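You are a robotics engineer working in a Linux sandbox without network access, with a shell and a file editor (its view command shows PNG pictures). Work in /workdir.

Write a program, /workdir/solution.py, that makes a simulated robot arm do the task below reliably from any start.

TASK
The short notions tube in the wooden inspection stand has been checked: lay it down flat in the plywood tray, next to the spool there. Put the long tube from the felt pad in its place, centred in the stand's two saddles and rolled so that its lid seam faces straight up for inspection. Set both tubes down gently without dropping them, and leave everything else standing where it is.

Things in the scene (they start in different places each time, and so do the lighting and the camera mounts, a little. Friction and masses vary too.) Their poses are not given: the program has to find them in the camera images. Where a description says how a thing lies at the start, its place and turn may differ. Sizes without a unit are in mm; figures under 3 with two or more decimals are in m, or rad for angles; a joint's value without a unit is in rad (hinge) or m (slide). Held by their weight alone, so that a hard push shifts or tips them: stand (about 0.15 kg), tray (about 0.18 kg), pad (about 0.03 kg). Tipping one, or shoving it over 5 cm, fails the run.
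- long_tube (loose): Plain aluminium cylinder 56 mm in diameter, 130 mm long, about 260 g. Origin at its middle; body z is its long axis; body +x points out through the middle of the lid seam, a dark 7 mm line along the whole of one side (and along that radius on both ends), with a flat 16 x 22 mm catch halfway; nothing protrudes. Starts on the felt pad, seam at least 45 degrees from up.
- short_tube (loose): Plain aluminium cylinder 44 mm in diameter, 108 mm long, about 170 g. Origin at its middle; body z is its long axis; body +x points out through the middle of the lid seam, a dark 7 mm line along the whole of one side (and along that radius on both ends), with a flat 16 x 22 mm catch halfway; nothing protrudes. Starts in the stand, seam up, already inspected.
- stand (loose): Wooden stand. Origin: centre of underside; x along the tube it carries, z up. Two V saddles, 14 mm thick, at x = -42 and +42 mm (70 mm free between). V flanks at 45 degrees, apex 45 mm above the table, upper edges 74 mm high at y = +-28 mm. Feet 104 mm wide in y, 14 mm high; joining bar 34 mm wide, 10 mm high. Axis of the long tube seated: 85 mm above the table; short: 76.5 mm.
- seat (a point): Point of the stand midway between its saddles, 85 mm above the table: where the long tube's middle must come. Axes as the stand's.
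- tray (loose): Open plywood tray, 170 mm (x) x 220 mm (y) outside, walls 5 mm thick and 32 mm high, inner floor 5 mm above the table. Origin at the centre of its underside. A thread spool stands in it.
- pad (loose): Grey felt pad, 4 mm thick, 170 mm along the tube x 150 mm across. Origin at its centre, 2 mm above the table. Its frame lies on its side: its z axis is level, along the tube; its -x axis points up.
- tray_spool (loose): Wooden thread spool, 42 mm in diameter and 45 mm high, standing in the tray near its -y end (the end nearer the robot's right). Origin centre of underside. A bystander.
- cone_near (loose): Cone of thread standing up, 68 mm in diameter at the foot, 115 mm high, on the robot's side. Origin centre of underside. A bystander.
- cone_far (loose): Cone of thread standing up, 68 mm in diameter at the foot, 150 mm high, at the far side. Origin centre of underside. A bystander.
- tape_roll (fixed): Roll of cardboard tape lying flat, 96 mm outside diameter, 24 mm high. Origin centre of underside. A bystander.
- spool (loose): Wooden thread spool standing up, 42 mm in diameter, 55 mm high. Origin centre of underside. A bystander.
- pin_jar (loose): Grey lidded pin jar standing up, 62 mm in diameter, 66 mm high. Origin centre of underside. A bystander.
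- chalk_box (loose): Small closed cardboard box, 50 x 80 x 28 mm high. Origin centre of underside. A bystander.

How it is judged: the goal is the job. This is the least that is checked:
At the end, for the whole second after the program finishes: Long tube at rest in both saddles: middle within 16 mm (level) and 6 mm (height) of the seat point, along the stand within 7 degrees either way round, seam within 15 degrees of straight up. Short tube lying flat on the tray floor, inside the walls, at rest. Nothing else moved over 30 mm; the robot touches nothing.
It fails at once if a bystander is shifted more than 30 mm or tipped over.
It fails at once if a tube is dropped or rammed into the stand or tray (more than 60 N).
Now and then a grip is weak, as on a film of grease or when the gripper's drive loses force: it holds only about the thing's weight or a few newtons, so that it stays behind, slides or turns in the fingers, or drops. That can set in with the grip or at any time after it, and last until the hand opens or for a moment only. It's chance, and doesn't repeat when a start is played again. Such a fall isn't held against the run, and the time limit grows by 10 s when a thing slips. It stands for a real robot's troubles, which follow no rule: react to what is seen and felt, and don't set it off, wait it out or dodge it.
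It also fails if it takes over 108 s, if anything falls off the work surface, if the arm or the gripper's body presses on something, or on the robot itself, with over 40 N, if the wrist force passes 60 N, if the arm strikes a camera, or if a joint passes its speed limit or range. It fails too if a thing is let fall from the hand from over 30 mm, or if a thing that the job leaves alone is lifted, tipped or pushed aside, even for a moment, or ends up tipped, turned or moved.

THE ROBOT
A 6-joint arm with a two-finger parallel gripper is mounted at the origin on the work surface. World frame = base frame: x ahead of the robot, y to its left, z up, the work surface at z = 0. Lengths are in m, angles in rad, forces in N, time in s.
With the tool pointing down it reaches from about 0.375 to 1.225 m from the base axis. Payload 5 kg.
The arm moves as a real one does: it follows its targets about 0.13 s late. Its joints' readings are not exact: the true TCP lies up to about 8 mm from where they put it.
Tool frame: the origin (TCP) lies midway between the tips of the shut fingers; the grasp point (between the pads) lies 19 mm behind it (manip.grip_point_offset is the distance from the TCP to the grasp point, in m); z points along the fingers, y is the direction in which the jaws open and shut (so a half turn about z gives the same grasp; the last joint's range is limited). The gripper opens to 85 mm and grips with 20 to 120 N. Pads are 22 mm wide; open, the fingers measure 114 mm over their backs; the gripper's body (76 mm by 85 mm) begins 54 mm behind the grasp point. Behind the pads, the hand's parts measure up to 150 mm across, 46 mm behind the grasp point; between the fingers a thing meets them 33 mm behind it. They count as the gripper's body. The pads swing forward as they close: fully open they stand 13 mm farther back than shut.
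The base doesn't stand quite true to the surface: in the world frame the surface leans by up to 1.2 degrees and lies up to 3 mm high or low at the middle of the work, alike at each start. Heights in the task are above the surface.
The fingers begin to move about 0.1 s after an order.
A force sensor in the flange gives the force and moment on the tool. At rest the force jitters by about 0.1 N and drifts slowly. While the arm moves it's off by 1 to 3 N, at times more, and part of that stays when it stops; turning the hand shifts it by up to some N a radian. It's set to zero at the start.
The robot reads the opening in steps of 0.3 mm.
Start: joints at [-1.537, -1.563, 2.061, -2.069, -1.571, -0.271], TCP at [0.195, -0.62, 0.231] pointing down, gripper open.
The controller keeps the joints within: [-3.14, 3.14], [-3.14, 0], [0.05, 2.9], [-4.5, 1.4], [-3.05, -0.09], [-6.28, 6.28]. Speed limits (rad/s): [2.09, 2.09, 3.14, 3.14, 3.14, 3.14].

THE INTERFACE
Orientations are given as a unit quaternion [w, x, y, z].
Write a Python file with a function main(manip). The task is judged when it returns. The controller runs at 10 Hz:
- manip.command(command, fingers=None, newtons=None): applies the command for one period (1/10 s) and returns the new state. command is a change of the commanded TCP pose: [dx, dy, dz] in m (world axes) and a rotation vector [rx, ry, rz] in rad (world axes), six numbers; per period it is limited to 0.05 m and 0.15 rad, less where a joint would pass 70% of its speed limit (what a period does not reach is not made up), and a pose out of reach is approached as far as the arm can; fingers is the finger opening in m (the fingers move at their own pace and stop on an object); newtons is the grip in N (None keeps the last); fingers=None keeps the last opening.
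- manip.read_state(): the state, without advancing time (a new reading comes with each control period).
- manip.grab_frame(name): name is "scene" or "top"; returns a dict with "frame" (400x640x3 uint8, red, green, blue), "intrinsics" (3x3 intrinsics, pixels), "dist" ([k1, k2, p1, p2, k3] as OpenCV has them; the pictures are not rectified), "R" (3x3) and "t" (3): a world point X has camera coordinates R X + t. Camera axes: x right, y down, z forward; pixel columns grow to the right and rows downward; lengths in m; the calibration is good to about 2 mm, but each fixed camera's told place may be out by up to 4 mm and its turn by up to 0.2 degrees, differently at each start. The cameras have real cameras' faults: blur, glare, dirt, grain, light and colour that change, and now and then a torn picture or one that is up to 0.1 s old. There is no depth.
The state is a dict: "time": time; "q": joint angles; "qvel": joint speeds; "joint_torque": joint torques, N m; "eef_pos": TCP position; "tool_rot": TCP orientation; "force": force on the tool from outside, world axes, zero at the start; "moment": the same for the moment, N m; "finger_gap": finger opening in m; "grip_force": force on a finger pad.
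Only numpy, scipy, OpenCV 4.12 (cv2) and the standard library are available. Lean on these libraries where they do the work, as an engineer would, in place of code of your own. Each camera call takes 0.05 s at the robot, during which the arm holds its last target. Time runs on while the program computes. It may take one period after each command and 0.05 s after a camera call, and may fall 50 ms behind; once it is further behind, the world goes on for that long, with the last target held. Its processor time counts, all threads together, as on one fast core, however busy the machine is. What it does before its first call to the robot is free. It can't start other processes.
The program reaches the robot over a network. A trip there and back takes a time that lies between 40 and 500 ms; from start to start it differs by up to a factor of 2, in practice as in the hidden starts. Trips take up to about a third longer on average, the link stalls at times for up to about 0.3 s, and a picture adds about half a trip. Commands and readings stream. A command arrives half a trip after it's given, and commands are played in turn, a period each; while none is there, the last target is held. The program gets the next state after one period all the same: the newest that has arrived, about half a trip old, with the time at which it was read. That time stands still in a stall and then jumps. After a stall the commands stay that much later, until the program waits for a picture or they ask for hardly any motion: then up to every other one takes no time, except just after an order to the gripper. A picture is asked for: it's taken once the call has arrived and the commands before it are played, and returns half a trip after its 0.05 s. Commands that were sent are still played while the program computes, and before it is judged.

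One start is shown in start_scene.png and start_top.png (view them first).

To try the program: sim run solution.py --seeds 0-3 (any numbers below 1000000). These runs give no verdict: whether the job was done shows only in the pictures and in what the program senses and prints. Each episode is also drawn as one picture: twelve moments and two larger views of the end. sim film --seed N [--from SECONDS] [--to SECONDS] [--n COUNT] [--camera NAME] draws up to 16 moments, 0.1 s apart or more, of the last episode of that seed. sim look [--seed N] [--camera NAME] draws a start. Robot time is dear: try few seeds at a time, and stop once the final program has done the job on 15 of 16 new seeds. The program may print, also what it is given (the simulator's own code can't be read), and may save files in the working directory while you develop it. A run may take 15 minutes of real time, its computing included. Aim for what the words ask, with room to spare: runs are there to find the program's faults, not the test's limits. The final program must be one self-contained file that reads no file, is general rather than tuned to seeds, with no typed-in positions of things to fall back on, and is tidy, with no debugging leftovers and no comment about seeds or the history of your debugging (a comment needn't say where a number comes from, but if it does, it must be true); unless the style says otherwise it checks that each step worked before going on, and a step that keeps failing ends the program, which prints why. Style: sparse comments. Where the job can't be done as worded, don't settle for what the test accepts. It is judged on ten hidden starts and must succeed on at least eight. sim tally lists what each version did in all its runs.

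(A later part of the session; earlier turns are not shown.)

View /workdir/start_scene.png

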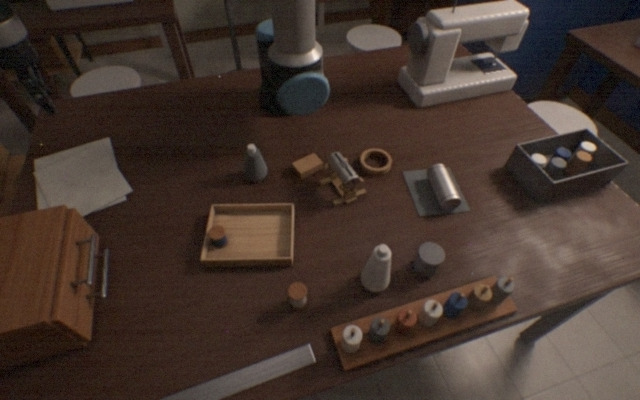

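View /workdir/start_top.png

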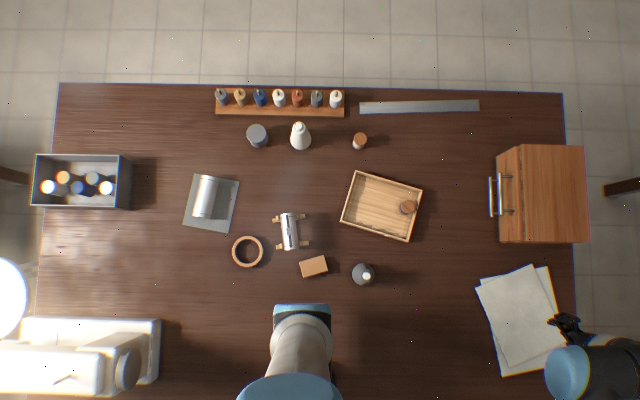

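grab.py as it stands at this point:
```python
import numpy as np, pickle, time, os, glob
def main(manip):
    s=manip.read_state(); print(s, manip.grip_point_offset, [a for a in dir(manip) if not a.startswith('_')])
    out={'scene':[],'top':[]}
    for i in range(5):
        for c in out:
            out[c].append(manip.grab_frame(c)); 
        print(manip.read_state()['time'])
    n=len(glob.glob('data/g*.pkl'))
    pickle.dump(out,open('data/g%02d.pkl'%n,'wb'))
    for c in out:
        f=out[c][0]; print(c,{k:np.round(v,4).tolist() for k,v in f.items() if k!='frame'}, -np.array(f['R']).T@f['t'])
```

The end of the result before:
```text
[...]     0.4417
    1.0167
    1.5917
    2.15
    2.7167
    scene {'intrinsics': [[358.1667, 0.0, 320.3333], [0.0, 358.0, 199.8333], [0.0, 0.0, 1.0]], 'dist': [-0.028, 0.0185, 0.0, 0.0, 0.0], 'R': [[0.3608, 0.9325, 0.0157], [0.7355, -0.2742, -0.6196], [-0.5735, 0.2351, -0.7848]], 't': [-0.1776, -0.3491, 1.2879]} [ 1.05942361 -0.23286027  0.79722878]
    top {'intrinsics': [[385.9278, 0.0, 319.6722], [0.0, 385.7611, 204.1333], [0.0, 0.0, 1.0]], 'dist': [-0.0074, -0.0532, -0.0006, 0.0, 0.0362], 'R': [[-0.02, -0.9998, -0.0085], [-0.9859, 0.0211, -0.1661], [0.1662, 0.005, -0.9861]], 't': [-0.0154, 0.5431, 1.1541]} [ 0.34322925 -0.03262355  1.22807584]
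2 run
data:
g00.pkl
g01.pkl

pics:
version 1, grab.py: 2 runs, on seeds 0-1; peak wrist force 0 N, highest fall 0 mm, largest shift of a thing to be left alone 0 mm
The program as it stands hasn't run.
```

```bash
cd /workdir; sim run grab.py --seeds 2-9 | grep -E "^seed|scene|top|^    [0-9]" | cut -c1-20,200-400 | tail -30; cat > v.py <<'E'
import pickle,numpy as np,cv2,glob,sys
def ortho(fs,z=0.03,res=0.001):
    f=fs[0]; im=np.median([g['frame'] for g in fs],0).astype(np.float32)
    xs=np.arange(0.95,0.25,-res); ys=np.arange(0.5,-0.5,-res)
    Y,X=np.meshgrid(ys,xs); P=np.stack([X,Y,X*0+z],-1).reshape(-1,3)
    uv=cv2.projectPoints(P,cv2.Rodrigues(np.array(f['R']))[0],np.array(f['t']),np.array(f['intrinsics']),np.array(f['dist']))[0].reshape(*X.shape,2).astype(np.float32)
    return cv2.remap(im,uv[...,0],uv[...,1],cv2.INTER_CUBIC).clip(0,255).astype(np.uint8)[...,::-1]
if __name__=='__main__':
  ims=[]
  for p in sorted(glob.glob('data/g*.pkl')):
    d=pickle.load(open(p,'rb')); ims.append(np.hstack([ortho(d['top']),ortho(d['scene'])]))
  for i in range(0,len(ims),2): cv2.imwrite('o%d.png'%(i//2),np.vstack(ims[i:i+2]))
E
python3 v.py; ls pics
```

View /workdir/o0.png

View /workdir/o1.png

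View /workdir/o2.png

View /workdir/o3.png

View /workdir/o4.png

```text
    0.95
    1.6583
    2.1917
    2.7417
    scene {'intrinsi5622, 0.216, -0.7983]], 't': [-0.1691, -0.3566, 1.3021]} [ 1.05836013 -0.21851145  0.82658506]
    top {'intrinsics.1409], [0.1408, 0.0051, -0.99]], 't': [-0.0469, 0.5479, 1.1552]} [ 0.38027879 -0.0465822   1.22073585]
seed 7: ran (4.12 s)
    0.475
    1.0
    1.6333
    2.1833
    2.7417
    scene {'intrinsi.5665, 0.2089, -0.7971]], 't': [-0.1535, -0.3678, 1.2785]} [ 1.05229465 -0.22968714  0.79584867]
    top {'intrinsics-0.1688], [0.1682, 0.0224, -0.9855]], 't': [-0.0292, 0.5391, 1.1375]} [ 0.34071283 -0.04089987  1.21149798]
seed 8: ran (4.76 s)
    0.5667
    1.2083
    1.875
    2.65
    3.3667
    scene {'intrinsi116, 0.1885, -0.7684]], 't': [-0.1185, -0.3385, 1.3183]} [ 1.08966618 -0.2128342   0.79611736]
    top {'intrinsics0.14], [0.1406, -0.019, -0.9899]], 't': [-0.0587, 0.5411, 1.1573]} [ 0.37425032 -0.02252094  1.22267752]
seed 9: ran (3.68 s)
    0.4083
    0.8917
    1.35
    1.8167
    2.3167
    scene {'intrinsi5745, 0.2093, -0.7913]], 't': [-0.1644, -0.3582, 1.2944]} [ 1.06615037 -0.2049783   0.80758774]
    top {'intrinsics-0.1656], [0.1657, 0.001, -0.9862]], 't': [-0.018, 0.5511, 1.1567]} [ 0.35124873 -0.03380391  1.231865  ]
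```

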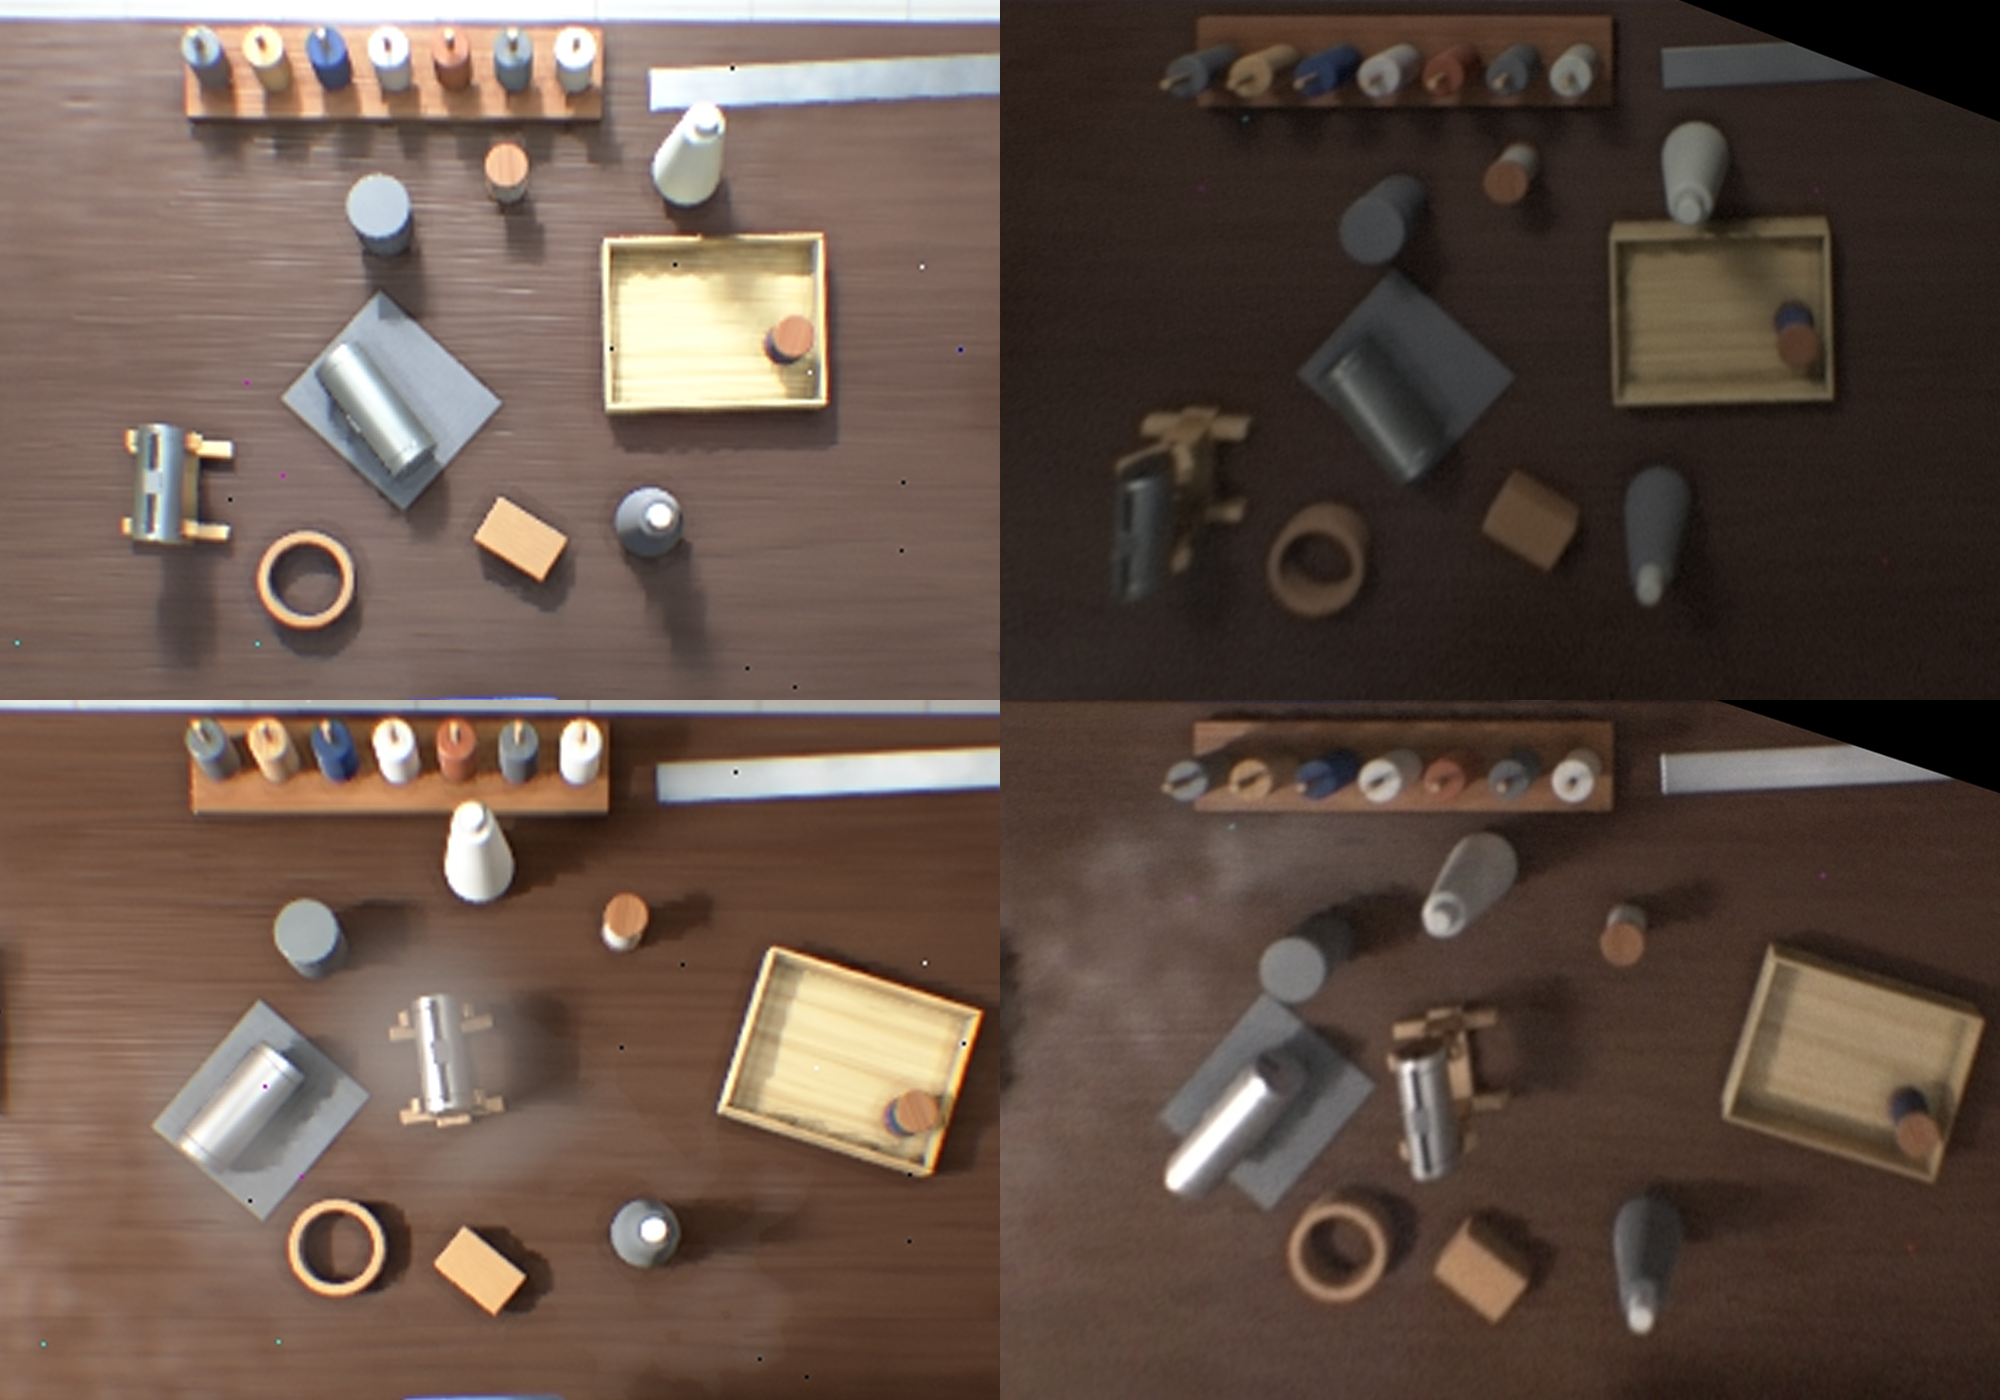

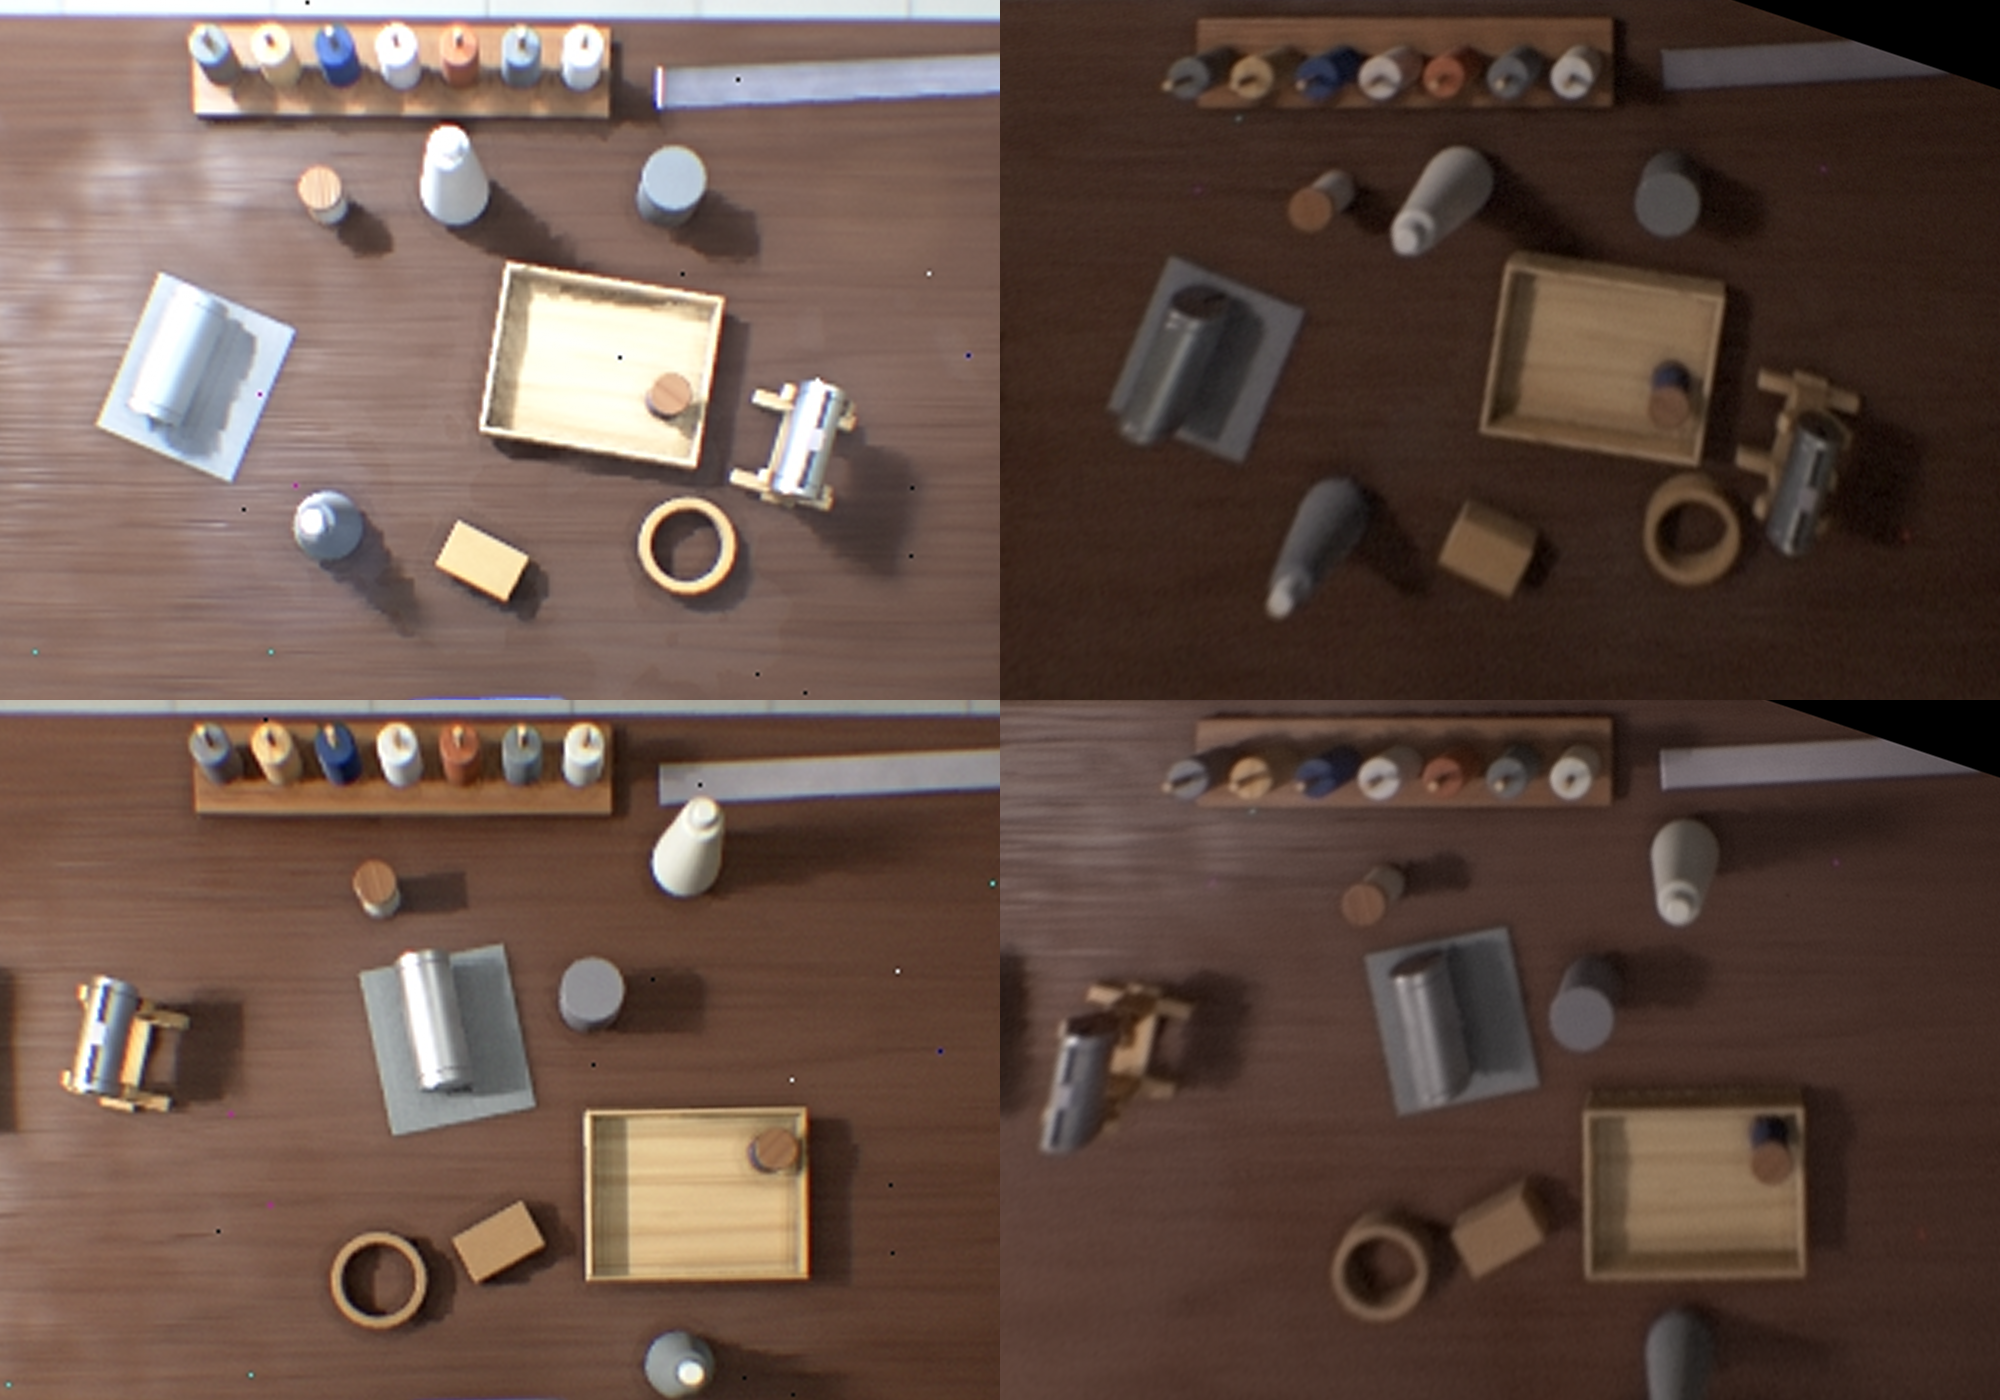

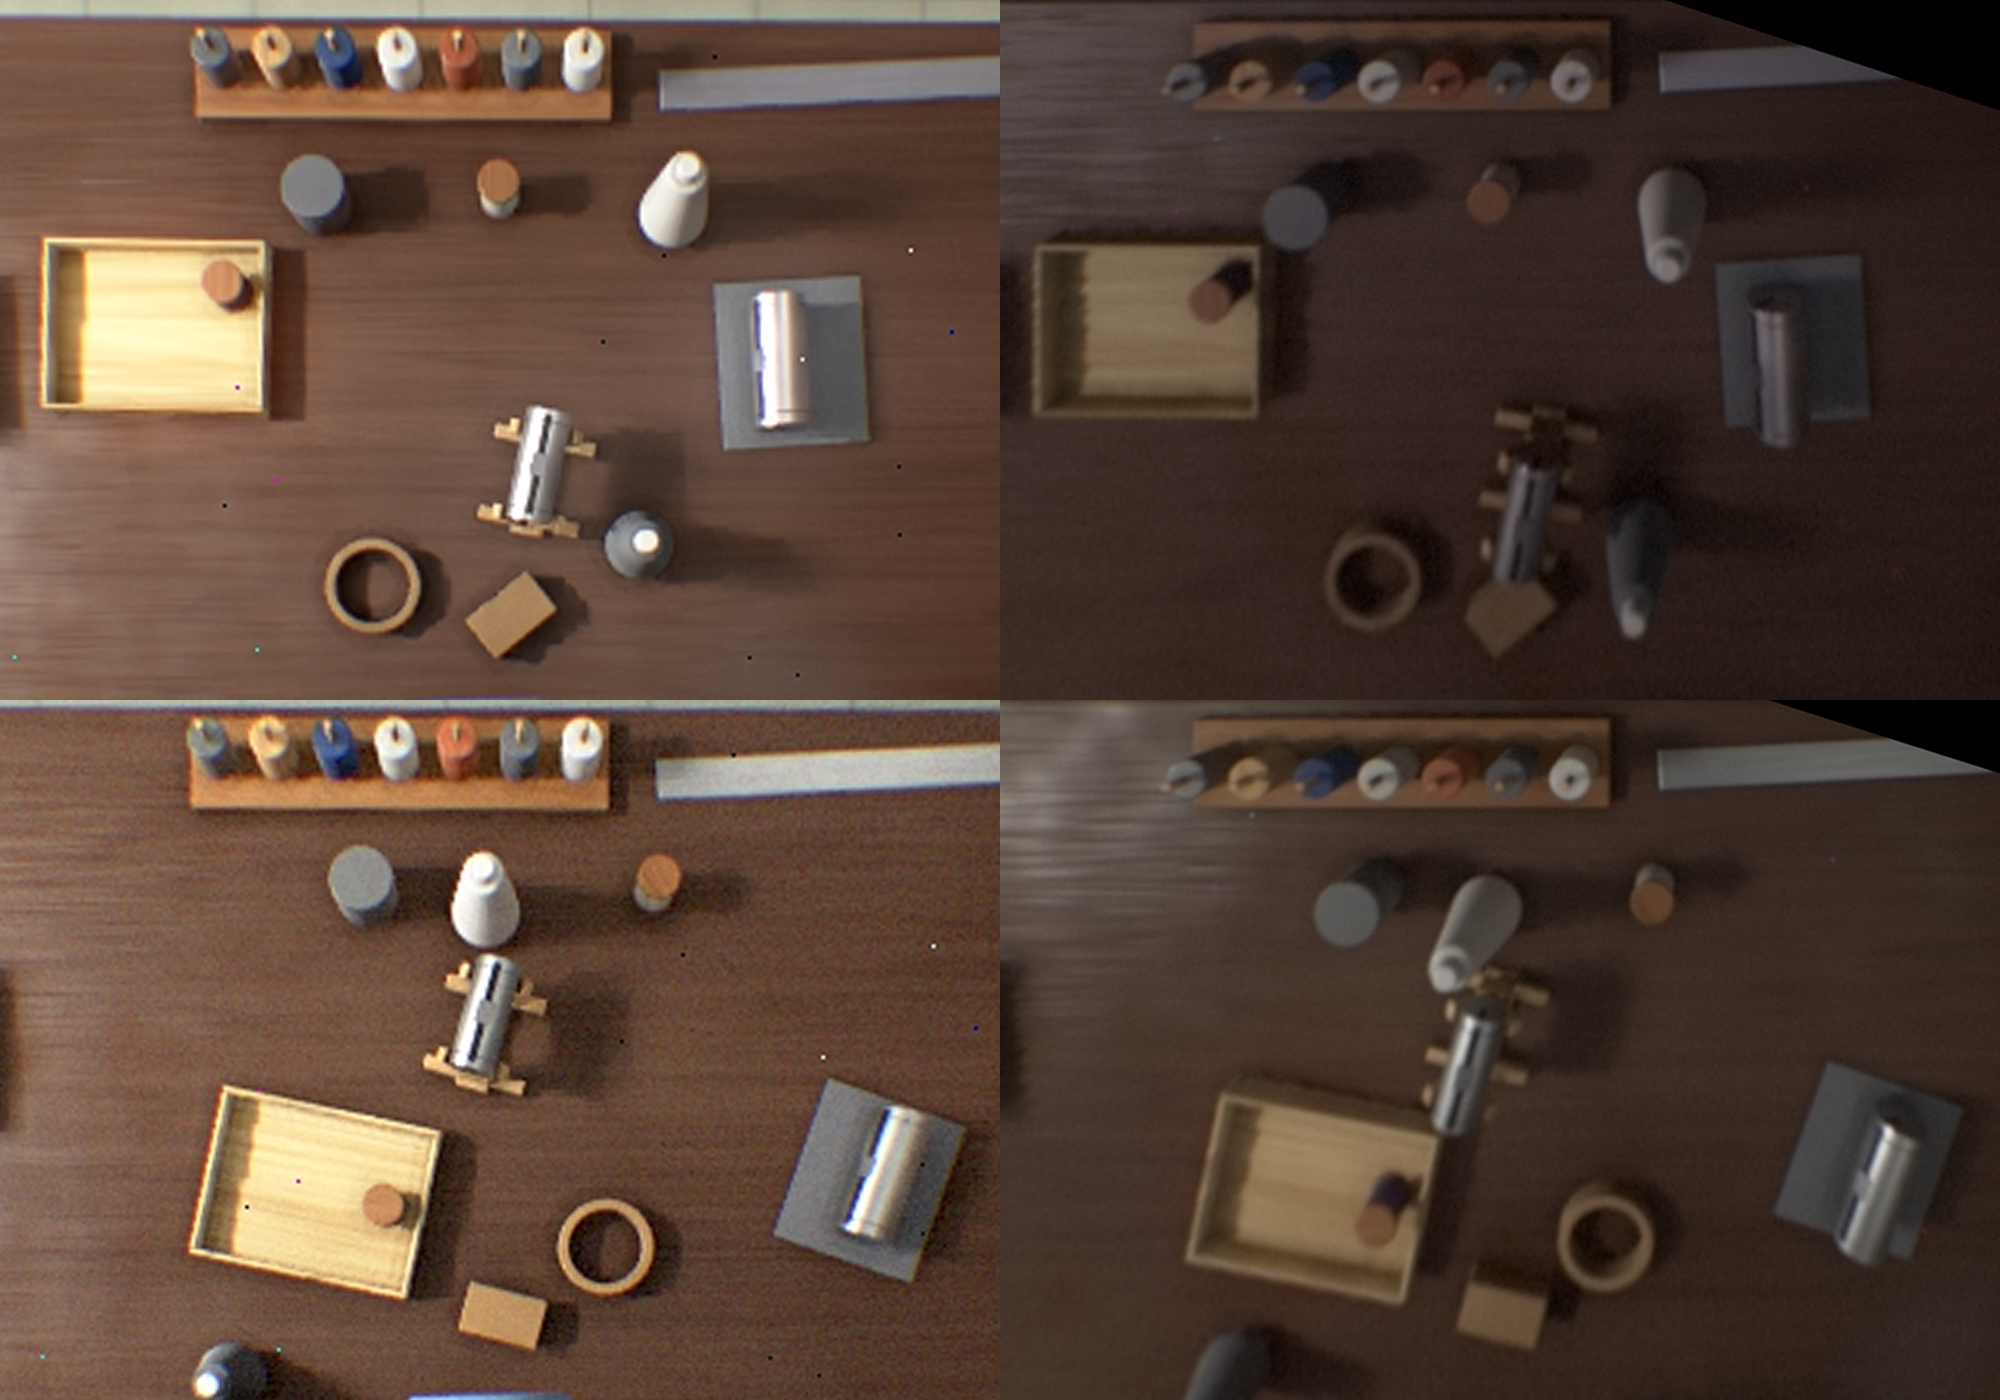

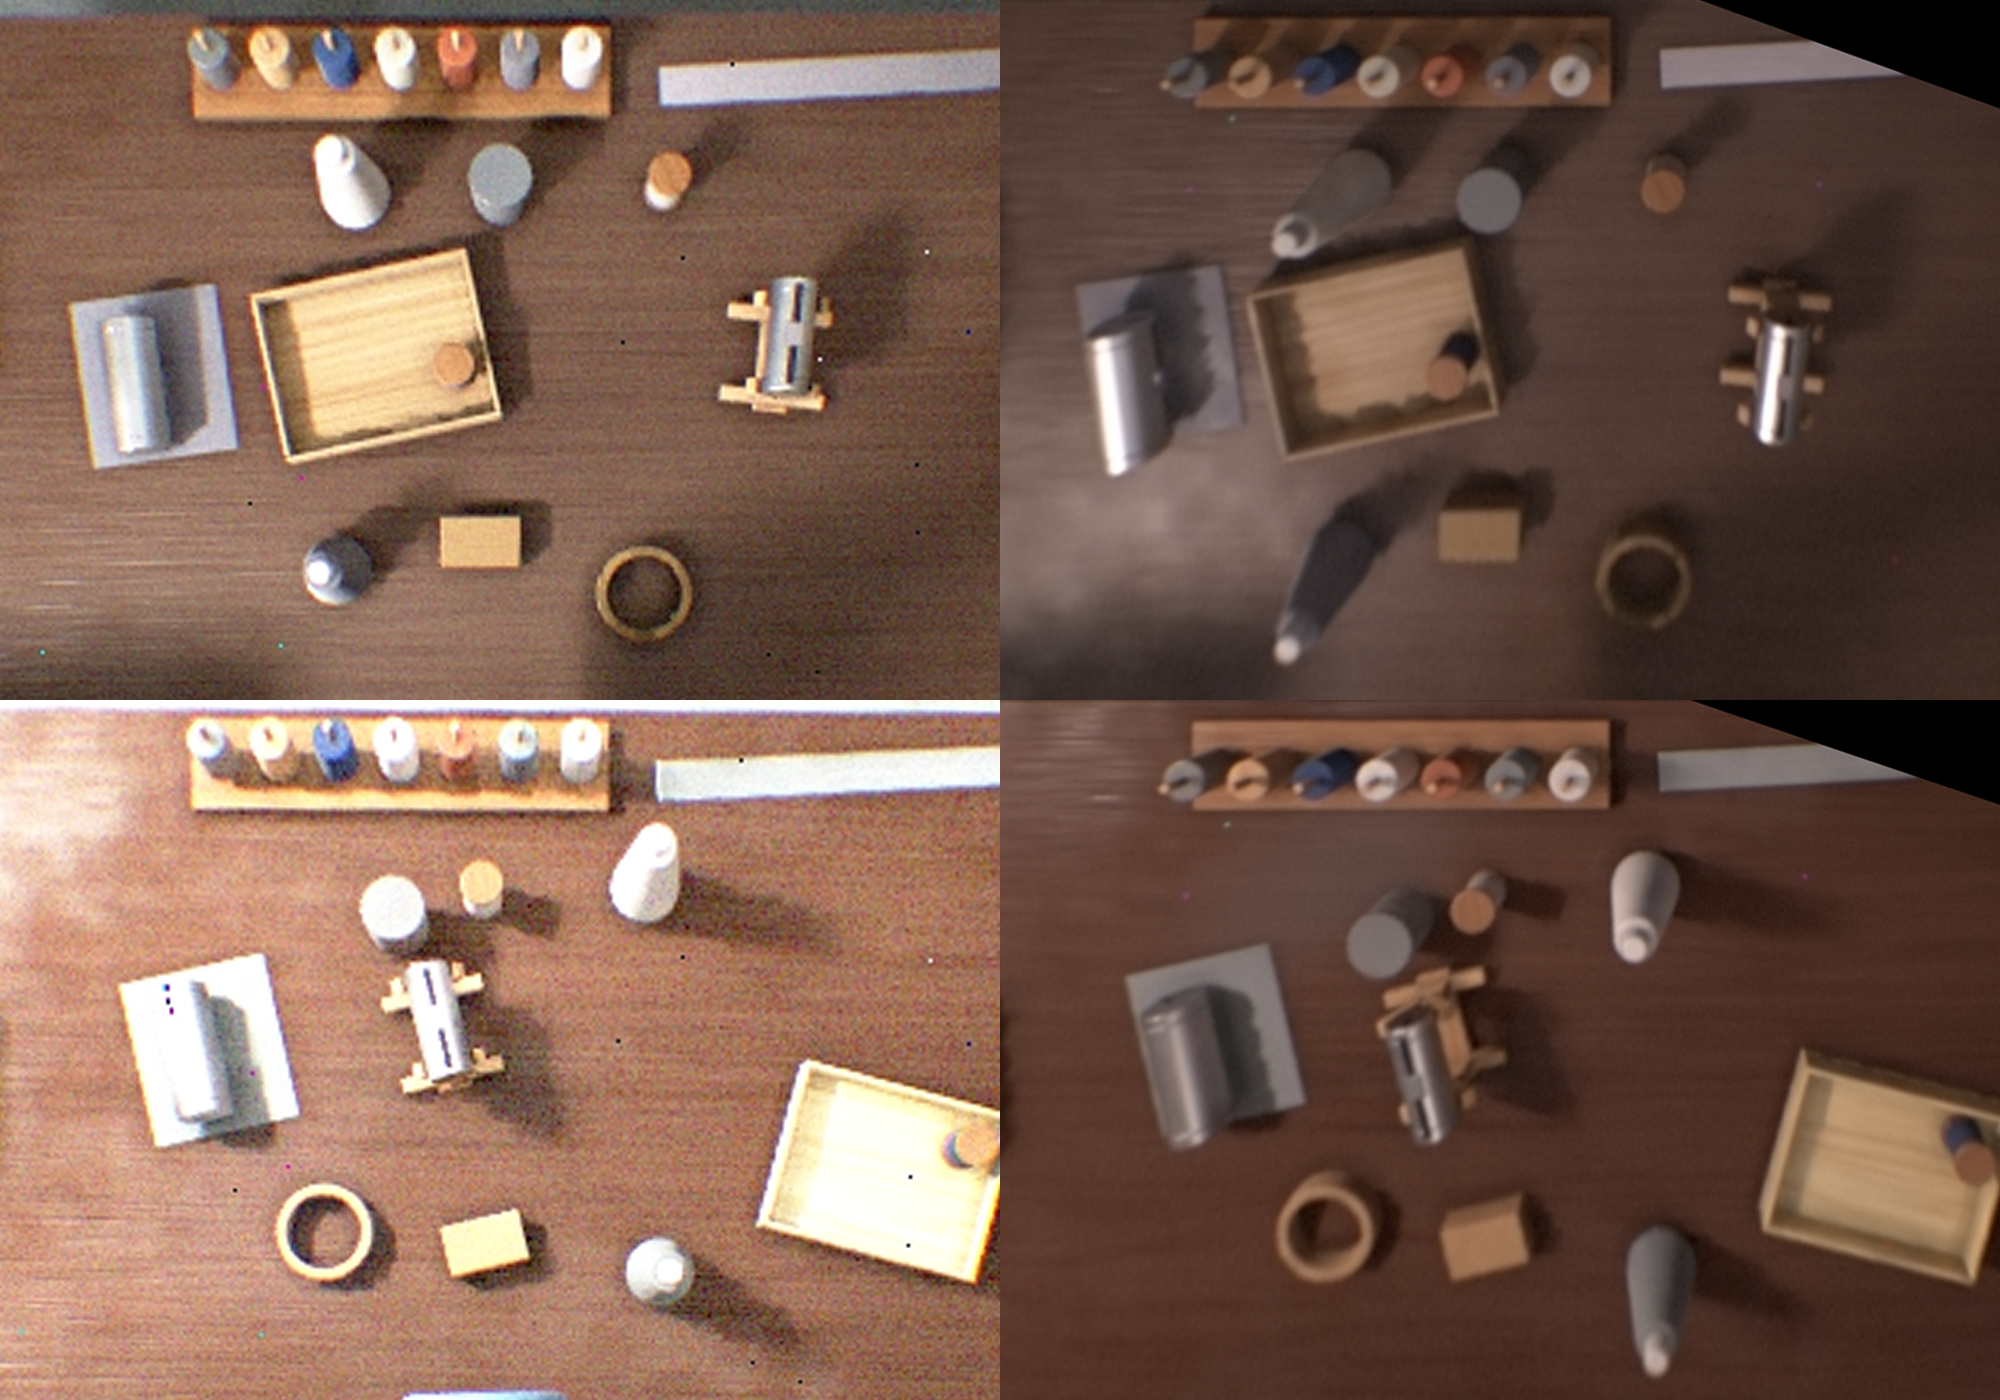

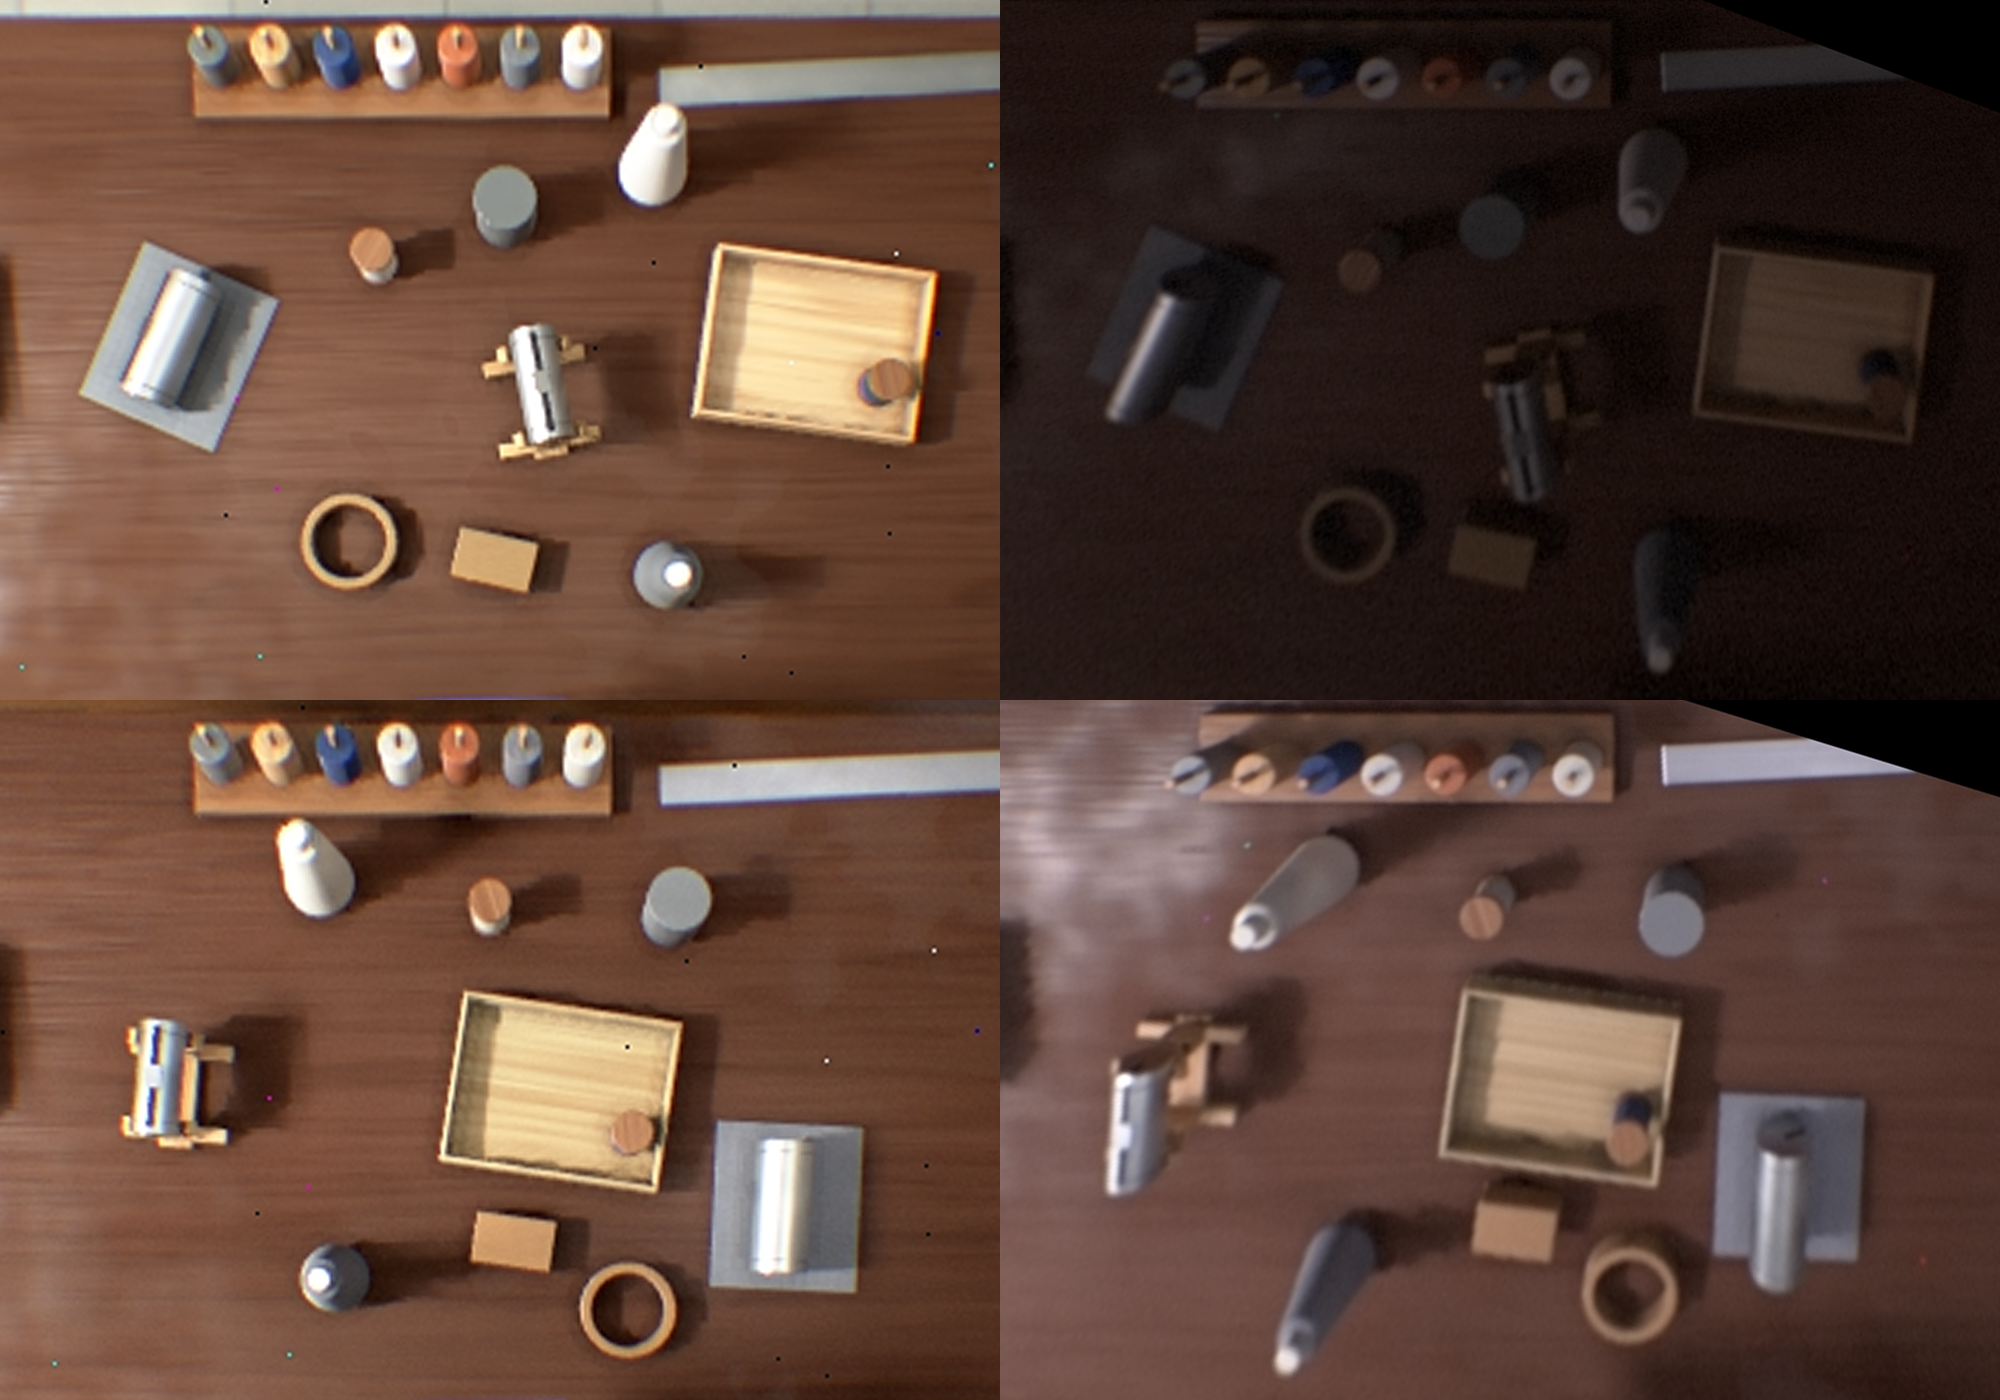

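```bash
cd /workdir; cat > z.py <<'E'
import pickle,numpy as np,cv2,glob
pads=[(378,408),(240,1108-700),(175,355),(435,320),(782,358),(885,470),(135,385),(195,350),(172,338),(782,505)]
rows=[]
for i,p in enumerate(sorted(glob.glob('data/g*.pkl'))[:10]):
    d=pickle.load(open(p,'rb')); P=np.array([[0.95-pads[i][1]/1e3,0.5-pads[i][0]/1e3,0.032]]); r=[]
    for c in ('top','scene'):
        f=d[c][0]; im=np.mean([g['frame'] for g in d[c]],0)
        u,v=cv2.projectPoints(P,cv2.Rodrigues(np.array(f['R']))[0],np.array(f['t']),np.array(f['intrinsics']),np.array(f['dist']))[0].ravel().astype(int)
        k=im[v-36:v+36,u-32:u+32]; k=(k/np.percentile(k,99.5)).clip(0,1)**(0.6 if c=='scene' else 1)*255
        r.append(cv2.resize(k.astype(np.uint8)[...,::-1],None,fx=6,fy=6,interpolation=cv2.INTER_CUBIC))
    rows.append(np.vstack(r))
cv2.imwrite('z.png',np.vstack([np.hstack(rows[:5]),np.hstack(rows[5:])]))
E
python3 z.py
cat > fk.py <<'E'
import numpy as np
from scipy.spatial.transform import Rotation as Ro
d=[.1807,0,0,.17415,.11985,.11655];a=[0,-.6127,-.57155,0,0,0];al=[np.pi/2,0,0,np.pi/2,-np.pi/2,0]
q=[-1.53701568, -1.56330856,  2.06123014, -2.06879417, -1.57080088,-0.2710408 ]
T=np.diag([-1.,-1,1,1])
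for i in range(6):
    c,s,ca,sa=np.cos(q[i]),np.sin(q[i]),np.cos(al[i]),np.sin(al[i])
    T=T@np.array([[c,-s*ca,s*sa,a[i]*c],[s,c*ca,-c*sa,a[i]*s],[0,sa,ca,d[i]],[0,0,0,1]]);print(T[:3,3])
print(T); print(Ro.from_quat([ 3.13730178e-05,  8.06263870e-01, -5.91556058e-01,  2.17961053e-05],scalar_first=True).as_matrix())
E
python3 fk.py
```

View /workdir/z.png

```text
[0.     0.     0.1807]
[ 1.54946400e-04 -4.58509450e-03  7.93382824e-01]
[ 0.0171147  -0.50644936  0.52041025]
[ 0.19116534 -0.50056758  0.52041025]
[ 0.19521318 -0.6203492   0.52041939]
[ 0.19521295 -0.6203581   0.40386939]
[[-9.53900556e-01 -3.00122858e-01 -1.97487699e-06  1.95212953e-01]
 [-3.00122857e-01  9.53900553e-01 -7.63734769e-05 -6.20358105e-01]
 [ 2.48052624e-05 -7.22599964e-05 -9.99999997e-01  4.03869388e-01]
 [ 0.00000000e+00  0.00000000e+00  0.00000000e+00  1.00000000e+00]]
[[ 3.00122859e-01 -9.53900555e-01 -1.97097306e-06]
 [-9.53900553e-01 -3.00122858e-01 -7.63770978e-05]
 [ 7.22646219e-05  2.48026252e-05 -9.99999997e-01]]
```

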